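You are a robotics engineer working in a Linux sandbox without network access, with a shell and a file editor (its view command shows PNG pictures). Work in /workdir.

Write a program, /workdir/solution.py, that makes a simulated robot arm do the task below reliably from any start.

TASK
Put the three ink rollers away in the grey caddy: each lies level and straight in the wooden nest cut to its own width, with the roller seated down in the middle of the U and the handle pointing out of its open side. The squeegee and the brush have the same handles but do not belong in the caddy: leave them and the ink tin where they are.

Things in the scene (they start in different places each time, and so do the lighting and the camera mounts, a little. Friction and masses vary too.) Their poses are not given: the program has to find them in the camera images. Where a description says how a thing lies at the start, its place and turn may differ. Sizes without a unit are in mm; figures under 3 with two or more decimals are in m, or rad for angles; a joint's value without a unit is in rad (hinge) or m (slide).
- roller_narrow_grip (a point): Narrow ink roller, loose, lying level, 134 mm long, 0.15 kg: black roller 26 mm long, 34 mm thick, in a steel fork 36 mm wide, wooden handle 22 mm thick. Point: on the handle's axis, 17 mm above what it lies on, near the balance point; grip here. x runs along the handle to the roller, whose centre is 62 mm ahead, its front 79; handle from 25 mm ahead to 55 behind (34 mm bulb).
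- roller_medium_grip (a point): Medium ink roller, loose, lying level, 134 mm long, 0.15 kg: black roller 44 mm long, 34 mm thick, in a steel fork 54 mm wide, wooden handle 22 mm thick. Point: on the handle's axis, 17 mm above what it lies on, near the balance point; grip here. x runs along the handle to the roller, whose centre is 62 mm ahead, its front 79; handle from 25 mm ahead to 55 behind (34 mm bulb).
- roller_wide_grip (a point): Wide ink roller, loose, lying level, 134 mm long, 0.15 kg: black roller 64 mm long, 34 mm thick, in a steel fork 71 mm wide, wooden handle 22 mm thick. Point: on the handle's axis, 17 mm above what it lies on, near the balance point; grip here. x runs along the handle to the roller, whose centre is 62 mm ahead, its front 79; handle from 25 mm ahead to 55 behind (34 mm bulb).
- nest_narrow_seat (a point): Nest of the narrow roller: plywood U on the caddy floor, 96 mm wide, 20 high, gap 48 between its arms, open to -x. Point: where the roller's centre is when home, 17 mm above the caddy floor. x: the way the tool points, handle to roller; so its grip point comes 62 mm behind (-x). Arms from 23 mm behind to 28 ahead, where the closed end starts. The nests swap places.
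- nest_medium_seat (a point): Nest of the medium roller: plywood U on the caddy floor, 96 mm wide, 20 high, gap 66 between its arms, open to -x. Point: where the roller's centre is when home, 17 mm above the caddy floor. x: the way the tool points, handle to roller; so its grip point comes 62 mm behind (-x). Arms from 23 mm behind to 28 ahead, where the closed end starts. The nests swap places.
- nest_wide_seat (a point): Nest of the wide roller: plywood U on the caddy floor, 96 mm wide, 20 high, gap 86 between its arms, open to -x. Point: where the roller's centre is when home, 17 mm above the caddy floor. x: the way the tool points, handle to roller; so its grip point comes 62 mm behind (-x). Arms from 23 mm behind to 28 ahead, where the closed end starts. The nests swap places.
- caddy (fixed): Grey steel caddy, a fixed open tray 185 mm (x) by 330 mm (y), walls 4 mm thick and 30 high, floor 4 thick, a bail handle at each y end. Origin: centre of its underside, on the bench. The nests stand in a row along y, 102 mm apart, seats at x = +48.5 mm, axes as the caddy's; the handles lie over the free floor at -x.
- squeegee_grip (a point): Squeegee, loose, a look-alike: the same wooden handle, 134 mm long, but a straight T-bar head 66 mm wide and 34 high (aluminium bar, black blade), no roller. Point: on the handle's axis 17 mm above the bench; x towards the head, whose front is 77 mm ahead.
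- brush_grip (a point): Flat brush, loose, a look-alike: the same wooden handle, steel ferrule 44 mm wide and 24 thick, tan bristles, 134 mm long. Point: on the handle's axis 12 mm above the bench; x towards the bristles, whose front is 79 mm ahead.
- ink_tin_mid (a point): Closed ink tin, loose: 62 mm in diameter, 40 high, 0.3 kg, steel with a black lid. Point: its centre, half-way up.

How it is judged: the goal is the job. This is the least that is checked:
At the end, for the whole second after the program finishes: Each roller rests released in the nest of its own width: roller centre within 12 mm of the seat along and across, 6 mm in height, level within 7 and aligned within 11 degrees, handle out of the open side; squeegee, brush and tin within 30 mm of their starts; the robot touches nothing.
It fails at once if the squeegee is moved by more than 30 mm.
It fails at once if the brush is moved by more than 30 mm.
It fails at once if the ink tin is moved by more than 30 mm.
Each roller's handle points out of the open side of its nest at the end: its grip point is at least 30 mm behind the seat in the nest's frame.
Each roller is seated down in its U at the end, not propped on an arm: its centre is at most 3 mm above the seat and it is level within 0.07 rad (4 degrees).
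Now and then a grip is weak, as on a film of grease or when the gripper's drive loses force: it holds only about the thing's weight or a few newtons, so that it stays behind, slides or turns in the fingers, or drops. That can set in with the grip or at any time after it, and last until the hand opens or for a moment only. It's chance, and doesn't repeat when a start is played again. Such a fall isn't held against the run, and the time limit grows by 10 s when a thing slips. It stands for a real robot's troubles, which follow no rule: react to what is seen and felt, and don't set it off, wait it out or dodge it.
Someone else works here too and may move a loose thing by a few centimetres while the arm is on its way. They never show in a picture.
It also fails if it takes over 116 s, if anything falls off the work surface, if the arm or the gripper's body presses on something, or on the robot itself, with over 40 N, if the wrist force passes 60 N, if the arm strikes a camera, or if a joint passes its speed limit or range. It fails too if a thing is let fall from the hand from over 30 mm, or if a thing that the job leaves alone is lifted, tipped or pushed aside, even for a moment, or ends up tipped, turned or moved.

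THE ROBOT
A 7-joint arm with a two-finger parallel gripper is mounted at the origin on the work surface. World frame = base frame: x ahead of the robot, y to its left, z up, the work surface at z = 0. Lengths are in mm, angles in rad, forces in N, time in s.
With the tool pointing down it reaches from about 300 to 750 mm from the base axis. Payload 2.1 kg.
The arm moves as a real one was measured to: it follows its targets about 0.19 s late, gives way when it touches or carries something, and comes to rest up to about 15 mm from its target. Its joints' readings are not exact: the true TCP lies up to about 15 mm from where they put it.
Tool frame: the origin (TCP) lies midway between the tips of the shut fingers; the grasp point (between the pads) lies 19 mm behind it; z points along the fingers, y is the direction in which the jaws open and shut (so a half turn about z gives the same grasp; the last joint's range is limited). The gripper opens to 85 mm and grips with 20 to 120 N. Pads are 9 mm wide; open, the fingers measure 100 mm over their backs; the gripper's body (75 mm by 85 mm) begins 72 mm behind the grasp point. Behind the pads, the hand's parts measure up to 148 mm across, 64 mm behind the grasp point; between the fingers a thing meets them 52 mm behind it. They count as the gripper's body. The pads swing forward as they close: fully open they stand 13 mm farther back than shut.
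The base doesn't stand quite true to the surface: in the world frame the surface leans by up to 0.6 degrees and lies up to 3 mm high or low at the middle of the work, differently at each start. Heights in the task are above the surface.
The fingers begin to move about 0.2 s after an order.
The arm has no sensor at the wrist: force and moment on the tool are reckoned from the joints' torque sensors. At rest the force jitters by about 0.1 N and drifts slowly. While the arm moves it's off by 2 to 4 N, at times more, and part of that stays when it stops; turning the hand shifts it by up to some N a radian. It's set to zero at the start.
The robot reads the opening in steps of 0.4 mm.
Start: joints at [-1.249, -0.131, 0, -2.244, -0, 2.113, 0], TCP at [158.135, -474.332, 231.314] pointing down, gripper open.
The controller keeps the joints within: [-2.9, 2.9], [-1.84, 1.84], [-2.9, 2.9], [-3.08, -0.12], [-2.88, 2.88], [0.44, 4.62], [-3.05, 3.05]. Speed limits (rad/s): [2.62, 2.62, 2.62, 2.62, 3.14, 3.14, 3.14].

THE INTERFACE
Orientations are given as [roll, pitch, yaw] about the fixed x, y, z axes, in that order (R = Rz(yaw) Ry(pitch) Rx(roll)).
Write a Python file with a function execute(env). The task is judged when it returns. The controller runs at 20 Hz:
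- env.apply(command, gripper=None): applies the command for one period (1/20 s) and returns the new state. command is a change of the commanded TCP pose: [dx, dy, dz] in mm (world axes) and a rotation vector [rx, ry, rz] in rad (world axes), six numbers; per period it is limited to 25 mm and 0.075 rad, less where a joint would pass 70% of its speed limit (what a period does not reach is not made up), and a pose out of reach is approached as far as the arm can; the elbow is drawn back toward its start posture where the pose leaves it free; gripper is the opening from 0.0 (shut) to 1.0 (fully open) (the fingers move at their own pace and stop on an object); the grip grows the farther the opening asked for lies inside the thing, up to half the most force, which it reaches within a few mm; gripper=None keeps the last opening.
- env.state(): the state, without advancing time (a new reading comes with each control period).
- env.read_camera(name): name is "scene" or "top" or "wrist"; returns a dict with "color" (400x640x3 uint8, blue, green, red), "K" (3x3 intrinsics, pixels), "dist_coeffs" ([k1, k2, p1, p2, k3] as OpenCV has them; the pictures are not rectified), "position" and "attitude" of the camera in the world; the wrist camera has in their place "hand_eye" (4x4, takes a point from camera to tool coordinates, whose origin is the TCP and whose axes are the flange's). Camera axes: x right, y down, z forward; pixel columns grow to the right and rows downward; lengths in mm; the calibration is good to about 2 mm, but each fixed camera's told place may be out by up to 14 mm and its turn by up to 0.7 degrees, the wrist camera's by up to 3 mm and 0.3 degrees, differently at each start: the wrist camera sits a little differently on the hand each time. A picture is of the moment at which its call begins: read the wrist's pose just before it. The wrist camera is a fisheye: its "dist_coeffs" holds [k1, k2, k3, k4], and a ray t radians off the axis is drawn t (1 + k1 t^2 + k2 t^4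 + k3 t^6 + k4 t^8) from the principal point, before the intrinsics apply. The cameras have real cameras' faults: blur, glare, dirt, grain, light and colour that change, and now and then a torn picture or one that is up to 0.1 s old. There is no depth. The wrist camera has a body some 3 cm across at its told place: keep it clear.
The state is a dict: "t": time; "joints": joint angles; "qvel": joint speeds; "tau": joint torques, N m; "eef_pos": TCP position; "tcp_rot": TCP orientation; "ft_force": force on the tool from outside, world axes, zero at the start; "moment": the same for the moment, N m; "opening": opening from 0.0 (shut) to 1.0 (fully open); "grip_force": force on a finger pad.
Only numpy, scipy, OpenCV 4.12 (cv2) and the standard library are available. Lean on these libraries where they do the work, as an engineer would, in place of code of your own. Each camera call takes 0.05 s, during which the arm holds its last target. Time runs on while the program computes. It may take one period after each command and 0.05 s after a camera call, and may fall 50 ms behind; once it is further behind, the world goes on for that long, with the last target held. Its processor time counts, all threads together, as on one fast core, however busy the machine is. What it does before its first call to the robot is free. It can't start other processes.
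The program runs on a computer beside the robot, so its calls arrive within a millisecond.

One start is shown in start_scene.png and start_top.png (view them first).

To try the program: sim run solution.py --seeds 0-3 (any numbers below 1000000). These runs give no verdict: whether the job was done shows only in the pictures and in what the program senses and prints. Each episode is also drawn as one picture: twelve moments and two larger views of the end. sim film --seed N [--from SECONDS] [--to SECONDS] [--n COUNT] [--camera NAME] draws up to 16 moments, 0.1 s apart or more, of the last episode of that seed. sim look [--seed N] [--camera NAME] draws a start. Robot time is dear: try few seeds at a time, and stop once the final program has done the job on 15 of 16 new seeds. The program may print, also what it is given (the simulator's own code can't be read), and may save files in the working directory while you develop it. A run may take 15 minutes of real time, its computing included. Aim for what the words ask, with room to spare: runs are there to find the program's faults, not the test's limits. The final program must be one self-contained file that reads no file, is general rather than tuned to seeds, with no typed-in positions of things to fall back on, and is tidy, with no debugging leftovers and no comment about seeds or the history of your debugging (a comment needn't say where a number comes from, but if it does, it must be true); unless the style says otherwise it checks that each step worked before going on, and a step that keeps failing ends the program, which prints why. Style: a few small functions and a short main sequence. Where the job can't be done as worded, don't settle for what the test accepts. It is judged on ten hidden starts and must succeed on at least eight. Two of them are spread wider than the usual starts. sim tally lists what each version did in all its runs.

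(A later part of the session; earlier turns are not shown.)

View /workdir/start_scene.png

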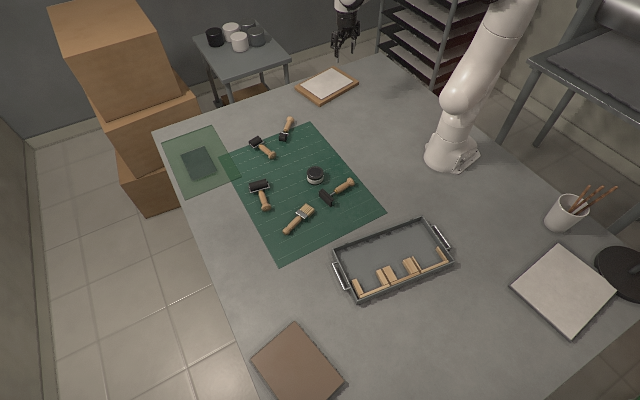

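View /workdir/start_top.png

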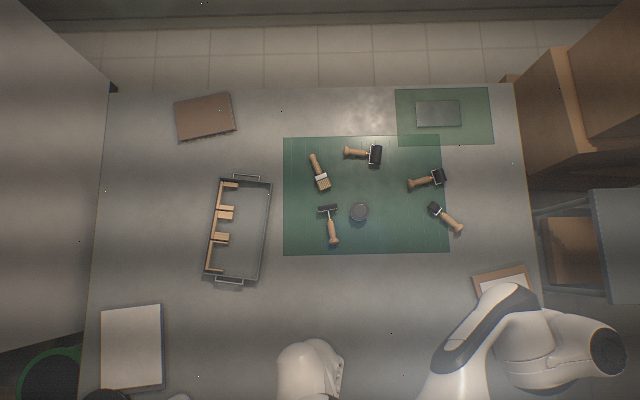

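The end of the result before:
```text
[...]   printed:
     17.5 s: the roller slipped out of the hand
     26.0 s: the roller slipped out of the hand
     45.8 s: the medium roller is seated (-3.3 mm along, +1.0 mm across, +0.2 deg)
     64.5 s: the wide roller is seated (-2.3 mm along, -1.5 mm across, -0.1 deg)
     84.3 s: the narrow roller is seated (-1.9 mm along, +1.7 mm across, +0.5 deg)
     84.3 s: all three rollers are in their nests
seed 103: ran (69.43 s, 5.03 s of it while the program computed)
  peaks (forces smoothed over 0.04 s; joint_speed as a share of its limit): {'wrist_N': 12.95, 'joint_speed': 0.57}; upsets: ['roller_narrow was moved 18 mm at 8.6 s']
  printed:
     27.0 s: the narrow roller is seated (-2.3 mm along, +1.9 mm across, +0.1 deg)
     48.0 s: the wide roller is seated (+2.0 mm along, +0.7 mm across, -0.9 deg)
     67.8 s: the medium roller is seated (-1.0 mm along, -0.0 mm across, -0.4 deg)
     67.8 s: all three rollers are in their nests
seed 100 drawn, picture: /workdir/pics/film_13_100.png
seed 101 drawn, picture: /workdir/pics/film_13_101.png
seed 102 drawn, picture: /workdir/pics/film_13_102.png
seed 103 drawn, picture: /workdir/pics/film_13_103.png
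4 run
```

```bash
cd /workdir; cat > ends.py <<'E'
import cv2,sys,glob,numpy as np
I=[]
for s in sys.argv[1:]:
    f=sorted(glob.glob(f'pics/film_*_{s}.png'),key=lambda n:int(n.split('_')[1]))[-1];im=cv2.imread(f)
    r=np.hstack([cv2.resize(im[:225,:300],(600,450)),cv2.resize(im[450:675,900:],(600,450)),im[675:,:600]]);cv2.putText(r,s,(10,440),0,1,(0,255,255),2);I.append(r)
cv2.imwrite('m.png',np.vstack(I))
E
python3 ends.py 100 101 102 103; sim film --seed 102 --from 15.5 --to 27 --n 16 --camera wrist
```

View /workdir/m.png

```text
picture: /workdir/pics/part_0_102.png
```

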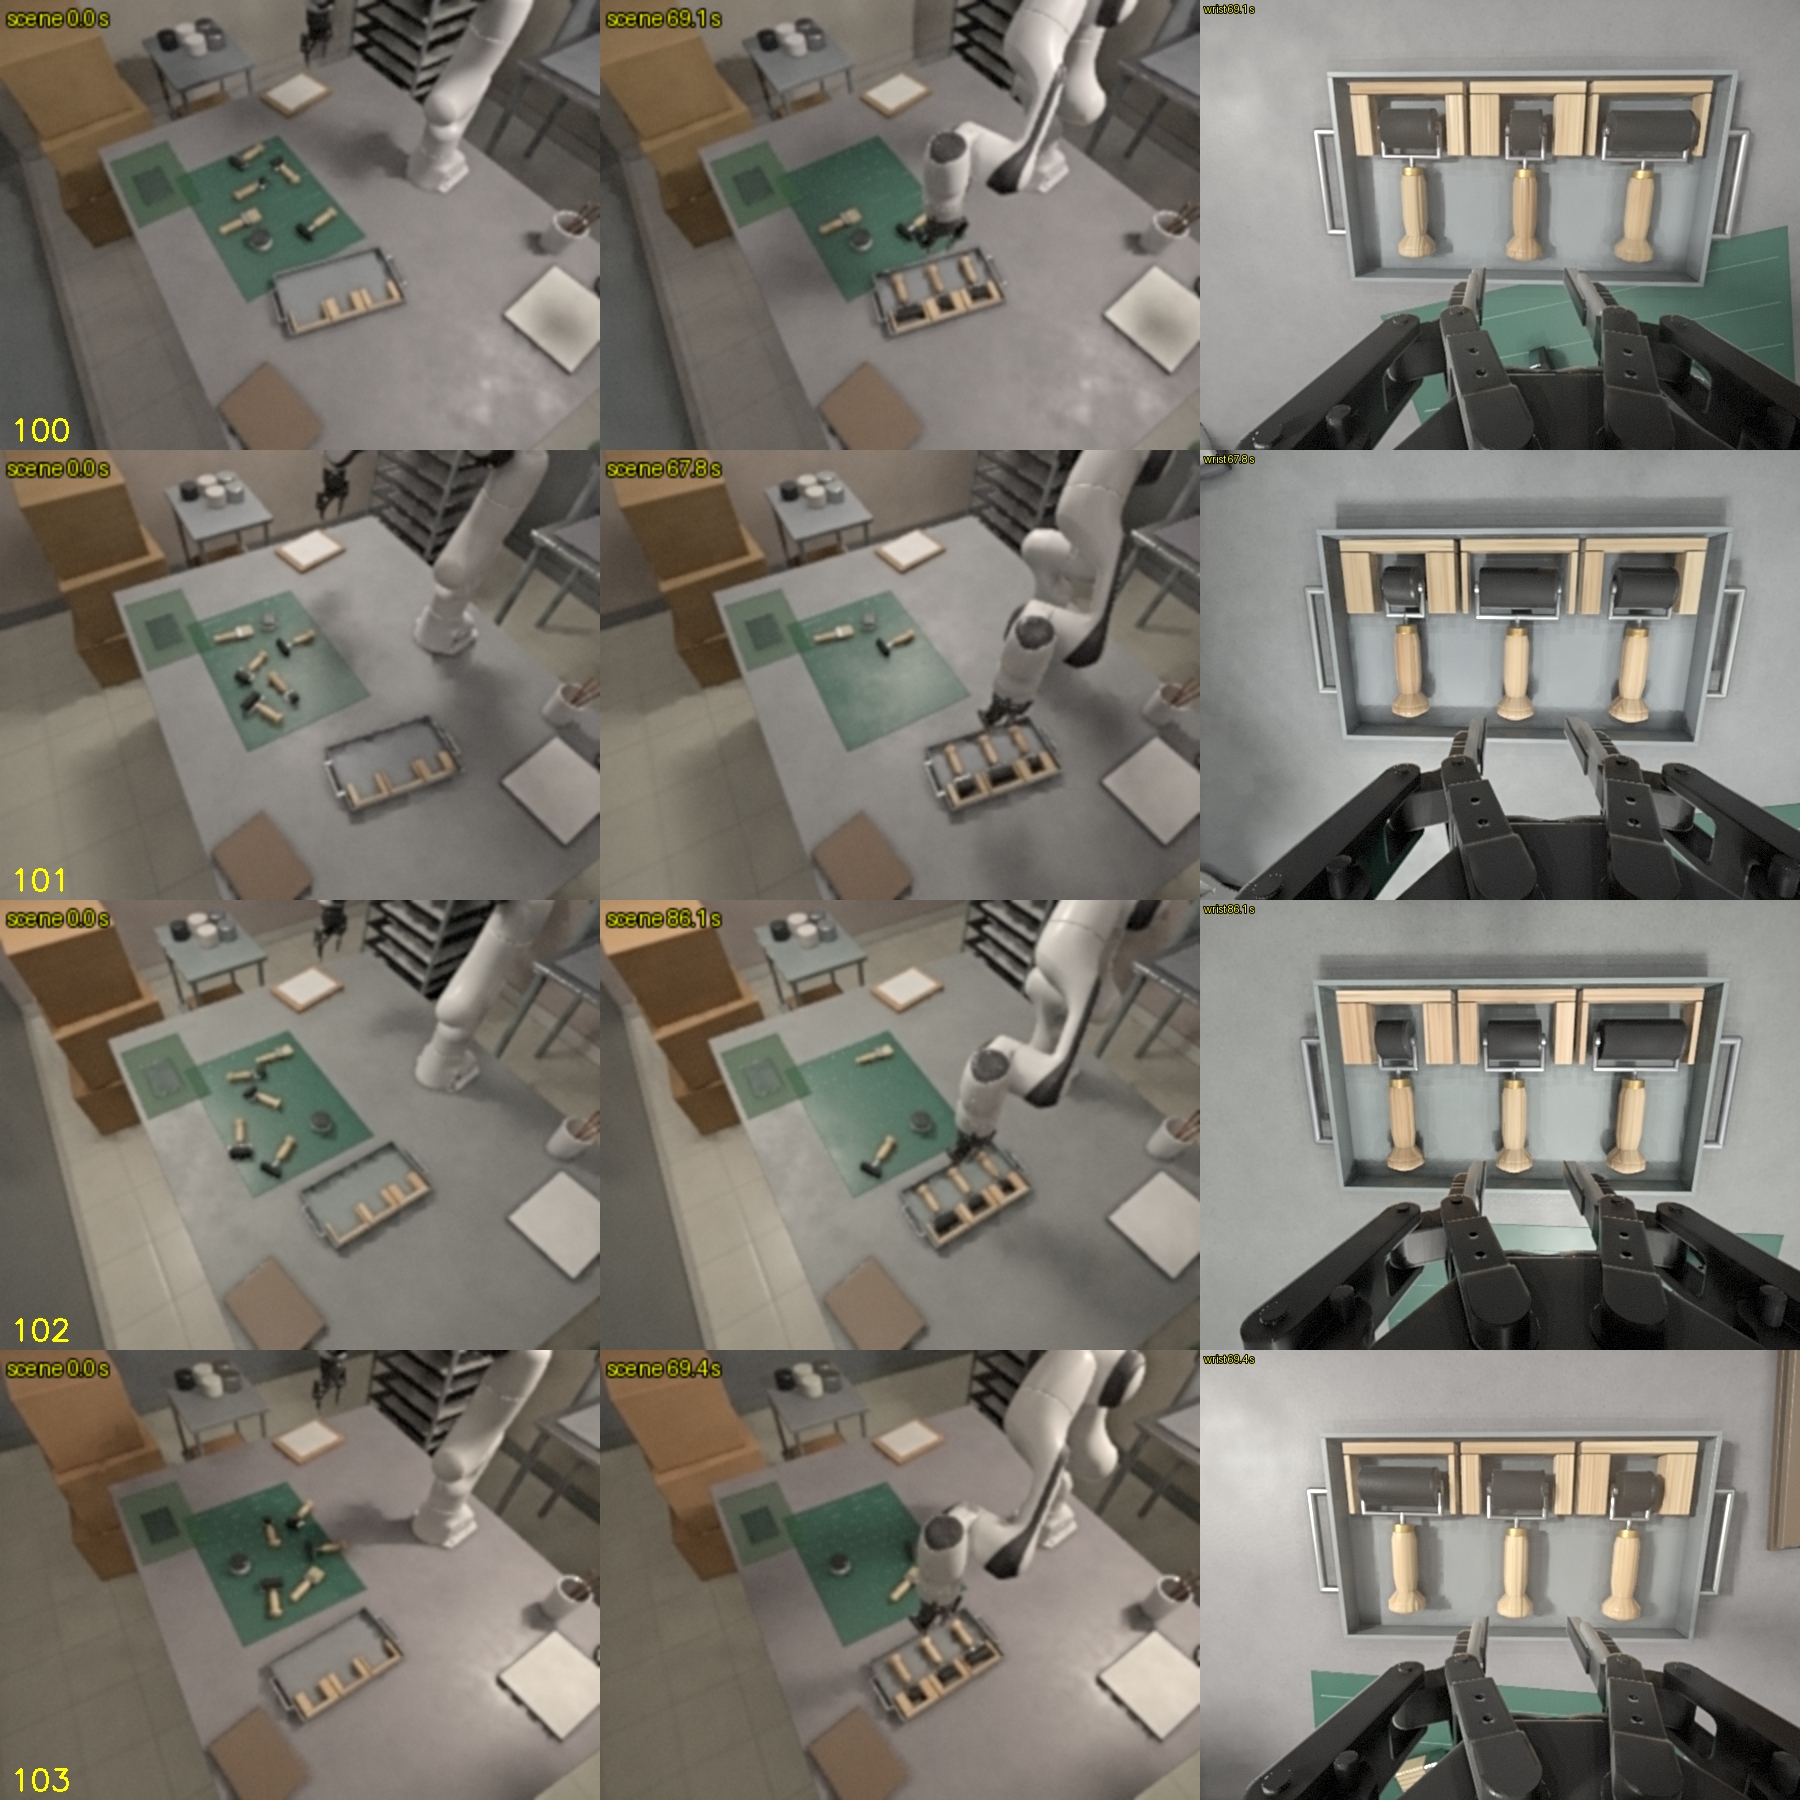

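View /workdir/pics/part_0_102.png

```bash
cd /workdir; sim run solution.py --seeds 104-107; python3 ends.py 104 105 106 107
```

View /workdir/m.png

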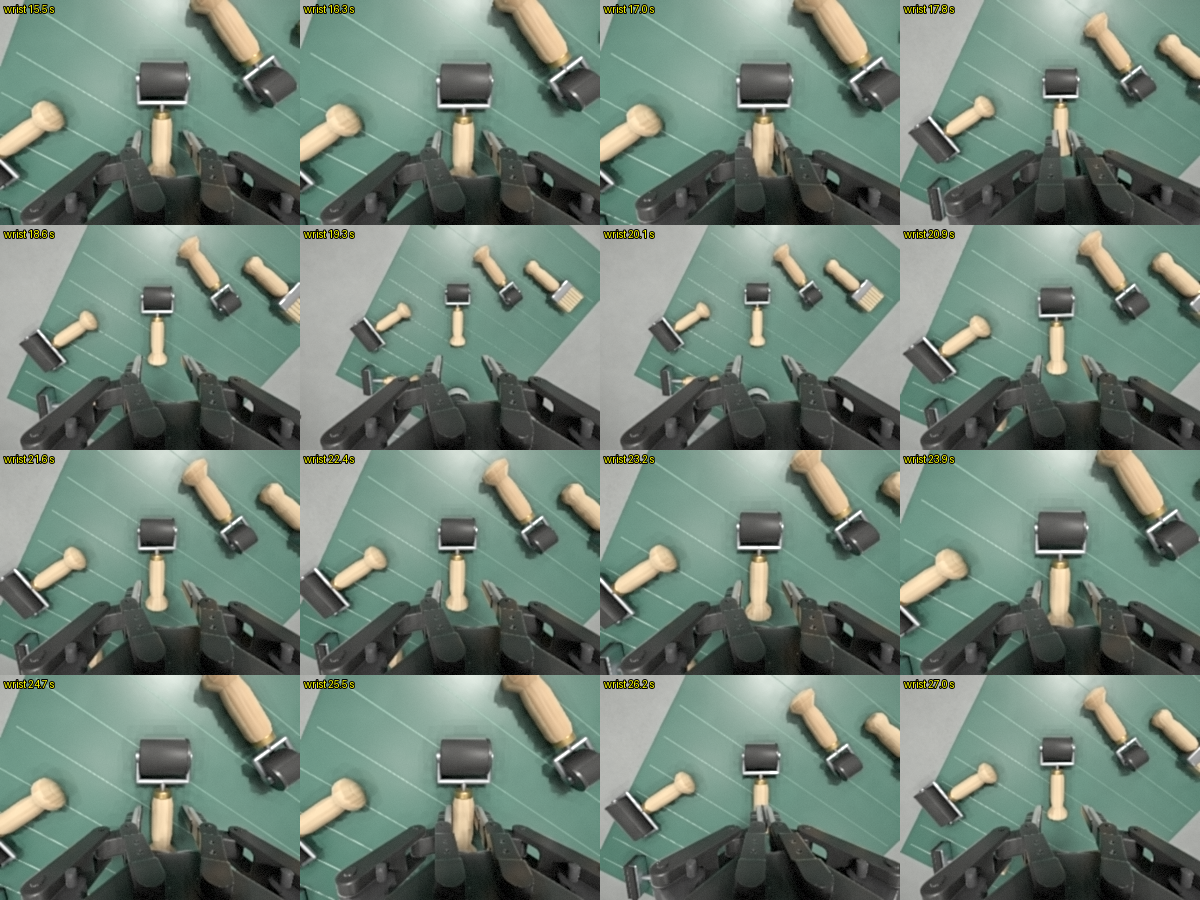

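```text
seed 104: ran (68.2 s, 5.35 s of it while the program computed)
  peaks (forces smoothed over 0.04 s; joint_speed as a share of its limit): {'wrist_N': 7.45, 'joint_speed': 0.47}
  printed:
     25.6 s: the wide roller is seated (-1.8 mm along, -2.8 mm across, -4.6 deg)
     43.3 s: the medium roller is seated (-1.1 mm along, +0.2 mm across, -0.2 deg)
     66.5 s: the narrow roller is seated (-0.7 mm along, -0.7 mm across, -0.6 deg)
     66.5 s: all three rollers are in their nests
seed 105: ran (92.72 s, 6.17 s of it while the program computed)
  peaks (forces smoothed over 0.04 s; joint_speed as a share of its limit): {'wrist_N': 14.38, 'joint_speed': 0.57}; upsets: ['roller_narrow was moved 29 mm at 2.9 s']
  printed:
     28.4 s: the narrow roller is seated (-0.3 mm along, -3.7 mm across, -1.3 deg)
     52.1 s: the medium roller is seated (-0.6 mm along, -2.8 mm across, -1.4 deg)
     74.1 s: the wide roller is not seated
     91.0 s: the wide roller is seated (-0.1 mm along, -1.4 mm across, +0.7 deg)
     91.0 s: all three rollers are in their nests
seed 106: ran (67.45 s, 5.0 s of it while the program computed)
  peaks (forces smoothed over 0.04 s; joint_speed as a share of its limit): {'wrist_N': 6.61, 'joint_speed': 0.51}
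  printed:
     24.9 s: the medium roller is seated (+0.2 mm along, -1.3 mm across, -0.4 deg)
     44.6 s: the wide roller is seated (-0.2 mm along, -2.7 mm across, -4.5 deg)
     65.7 s: the narrow roller is seated (+1.2 mm along, +0.4 mm across, -0.2 deg)
     65.7 s: all three rollers are in their nests
seed 107: ran (73.96 s, 5.11 s of it while the program computed)
  peaks (forces smoothed over 0.04 s; joint_speed as a share of its limit): {'wrist_N': 6.8, 'joint_speed': 0.52}
  printed:
     24.3 s: the wide roller is seated (-0.2 mm along, -0.3 mm across, -0.7 deg)
     33.7 s: the grip is not firm on the handle
     52.7 s: the medium roller is seated (-0.3 mm along, +0.9 mm across, +0.7 deg)
     72.3 s: the narrow roller is seated (-0.5 mm along, +0.5 mm across, +0.3 deg)
     72.3 s: all three rollers are in their nests
seed 104 drawn, picture: /workdir/pics/film_17_104.png
seed 105 drawn, picture: /workdir/pics/film_17_105.png
seed 106 drawn, picture: /workdir/pics/film_17_106.png
seed 107 drawn, picture: /workdir/pics/film_17_107.png
4 run
```

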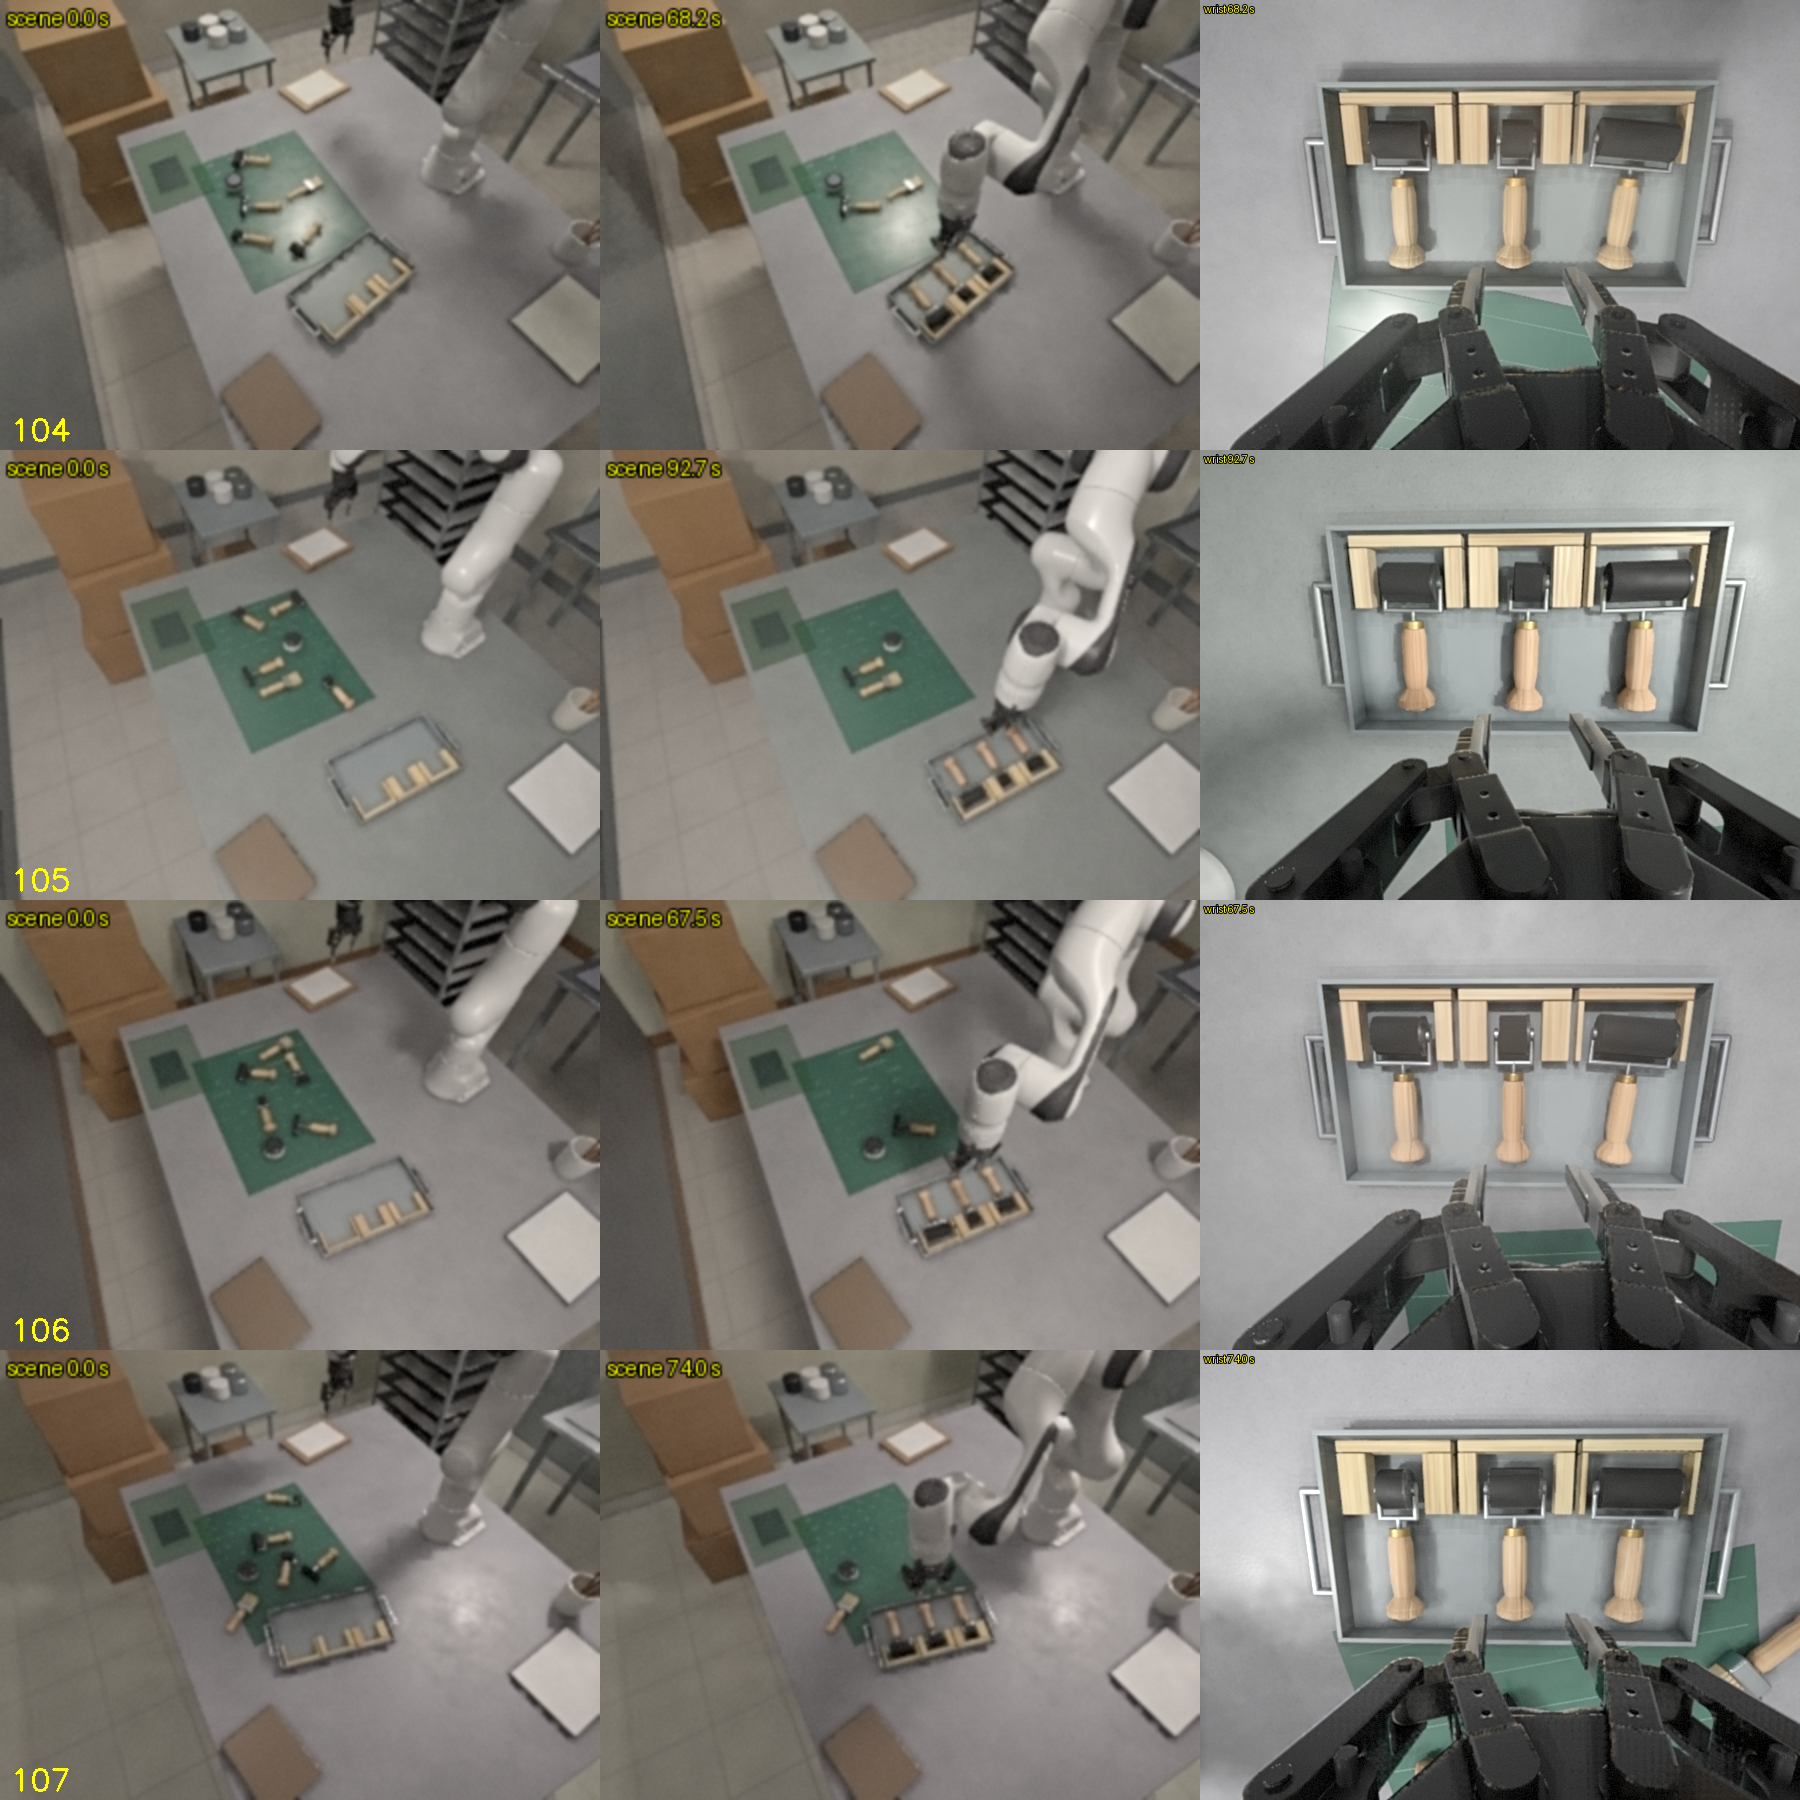

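```bash
cd /workdir; cat > dbg.py <<'E'

_hp=held_pose;_hon=hand_over_nest;_rn=refit_nests;_lg=let_go
def held_pose(p,n,g):
    r=_hp(p,n,g);print('  held',g,r);return r
def refit_nests(p,c):
    r=_rn(p,c);print('  nests',r.pose,r.order);return r
def hand_over_nest(c,n,h):
    global _H
    _H=_hon(c,n,h);return _H
def let_go(arm,c):
    if arm.holding: print('  release',arm.state['t'],relative(_H,hand_pose(arm.state)),arm.state['ft_force'],arm.state['moment']);arm.look()
    _lg(arm,c)
E
cat solution.py dbg.py recorder.py > dev.py; sim film --seed 104 --from 18 --to 25.5 --n 16 --camera wrist; sim run dev.py --seeds 104-105
```

```text
picture: /workdir/pics/part_1_104.png
seed 104: stopped at 15.07 s: the program stopped with an error, or used up its computing time (15.07 s, 2.27 s of it while the program computed)
  peaks (forces smoothed over 0.04 s; joint_speed as a share of its limit): {'wrist_N': 3.12, 'joint_speed': 0.3}
  printed:
    Traceback (most recent call last):
      File "/workdir/dev.py", line 598, in execute
        put_away(arm, hints.pop(0), progress)
        ~~~~~~~~^^^^^^^^^^^^^^^^^^^^^^^^^^^^^
      File "/workdir/dev.py", line 568, in put_away
        if not set_down(arm, name, gripped, progress.caddy):
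               ~~~~~~~~^^^^^^^^^^^^^^^^^^^^^^^^^^^^^^^^^^^^
      File "/workdir/dev.py", line 531, in set_down
        arm.rise(caddy.pose[2] + CARRY_HEIGHT)
        ~~~~~~~~^^^^^^^^^^^^^^^^^^^^^^^^^^^^^^
      File "/workdir/dev.py", line 403, in rise
        self.move(np.r_[self.goal[:2], height, self.goal[3:]])
        ~~~~~~~~~^^^^^^^^^^^^^^^^^^^^^^^^^^^^^^^^^^^^^^^^^^^^^
      File "/workdir/dev.py", line 398, in move
        self.step(start + way * u * u * (3 - 2 * u), opening, gain=0.15)
        ~~~~~~~~~^^^^^^^^^^^^^^^^^^^^^^^^^^^^^^^^^^^^^^^^^^^^^^^^^^^^^^^
      File "/workdir/dev.py", line 391, in step
        raise Setback("the roller slipped out of the hand", hand_pose(self.state))
    program.Setback: the roller slipped out of the hand
    
    During handling of the above exception, another exception occurred:
    
    Traceback (most recent call last):
      File "/workdir/dev.py", line 637, in execute
        try: _execute(_Env(env))
             ~~~~~~~~^^^^^^^^^^^
      File "/workdir/dev.py", line 601, in execute
        let_go(arm, caddy)
        ~~~~~~^^^^^^^^^^^^
      File "/workdir/dev.py", line 618, in let_go
        if arm.holding: print('  release',arm.state['t'],relative(_H,hand_pose(arm.state)),arm.state['ft_force'],arm.state['moment']);arm.look()
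                                                                  ^^
    NameError: name '_H' is not defined. Did you mean: '_i'?
     15.1 s: the roller slipped out of the hand
    d/r17127_30110.pkl
seed 105: ran (76.78 s, 5.23 s of it while the program computed)
  peaks (forces smoothed over 0.04 s; joint_speed as a share of its limit): {'wrist_N': 7.69, 'joint_speed': 0.58}; upsets: ['roller_narrow was moved 29 mm at 2.9 s']
  printed:
      held [-2.57  0.   12.5   0.    0.01  0.  ] [-2.17 -3.13 12.07 -0.    0.01  0.02]
      nests [433.56 357.42  27.24   1.59   0.    -0.02] ('wide', 'narrow', 'medium')
      release 25.4833 [ 0.06 -1.12  2.21  0.   -0.   -0.  ] [-1.3  -1.32  4.46] [-0.31  0.27 -0.  ]
      nests [436.2  355.44  27.24   1.59   0.    -0.03] ('wide', 'narrow', 'medium')
     28.2 s: the narrow roller is seated (-0.5 mm along, -3.1 mm across, -1.1 deg)
      held [-3.33  0.   12.52  0.    0.01  0.  ] [-2.48 -3.44 12.52 -0.01  0.01 -0.01]
      nests [431.92 361.18  30.78   1.59   0.01  -0.04] ('wide', 'narrow', 'medium')
      release 49.6667 [ 1.04 -2.09  0.92 -0.   -0.   -0.01] [-0.05 -1.41  5.47] [-0.19  0.51  0.25]
      nests [436.2  355.55  27.29   1.59   0.01  -0.02] ('wide', 'narrow', 'medium')
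     52.8 s: the medium roller is seated (+0.4 mm along, -3.5 mm across, -1.6 deg)
      held [-0.96  0.   11.53  0.   -0.01  0.  ] [-0.44 -2.67 11.58 -0.   -0.01 -0.  ]
      nests [434.37 353.67  24.29   1.59   0.01  -0.02] ('wide', 'narrow', 'medium')
      release 71.7417 [ 0.31 -0.32  4.26 -0.   -0.   -0.  ] [ 0.72 -0.83  1.69] [-0.    0.24  0.3 ]
      nests [436.25 355.57  27.22   1.59   0.01  -0.03] ('wide', 'narrow', 'medium')
     74.8 s: the wide roller is seated (-0.1 mm along, -1.8 mm across, -0.9 deg)
     74.8 s: all three rollers are in their nests
    d/r17253_27919.pkl
seed 104 drawn, picture: /workdir/pics/film_19_104.png
seed 105 drawn, picture: /workdir/pics/film_19_105.png
2 run
```

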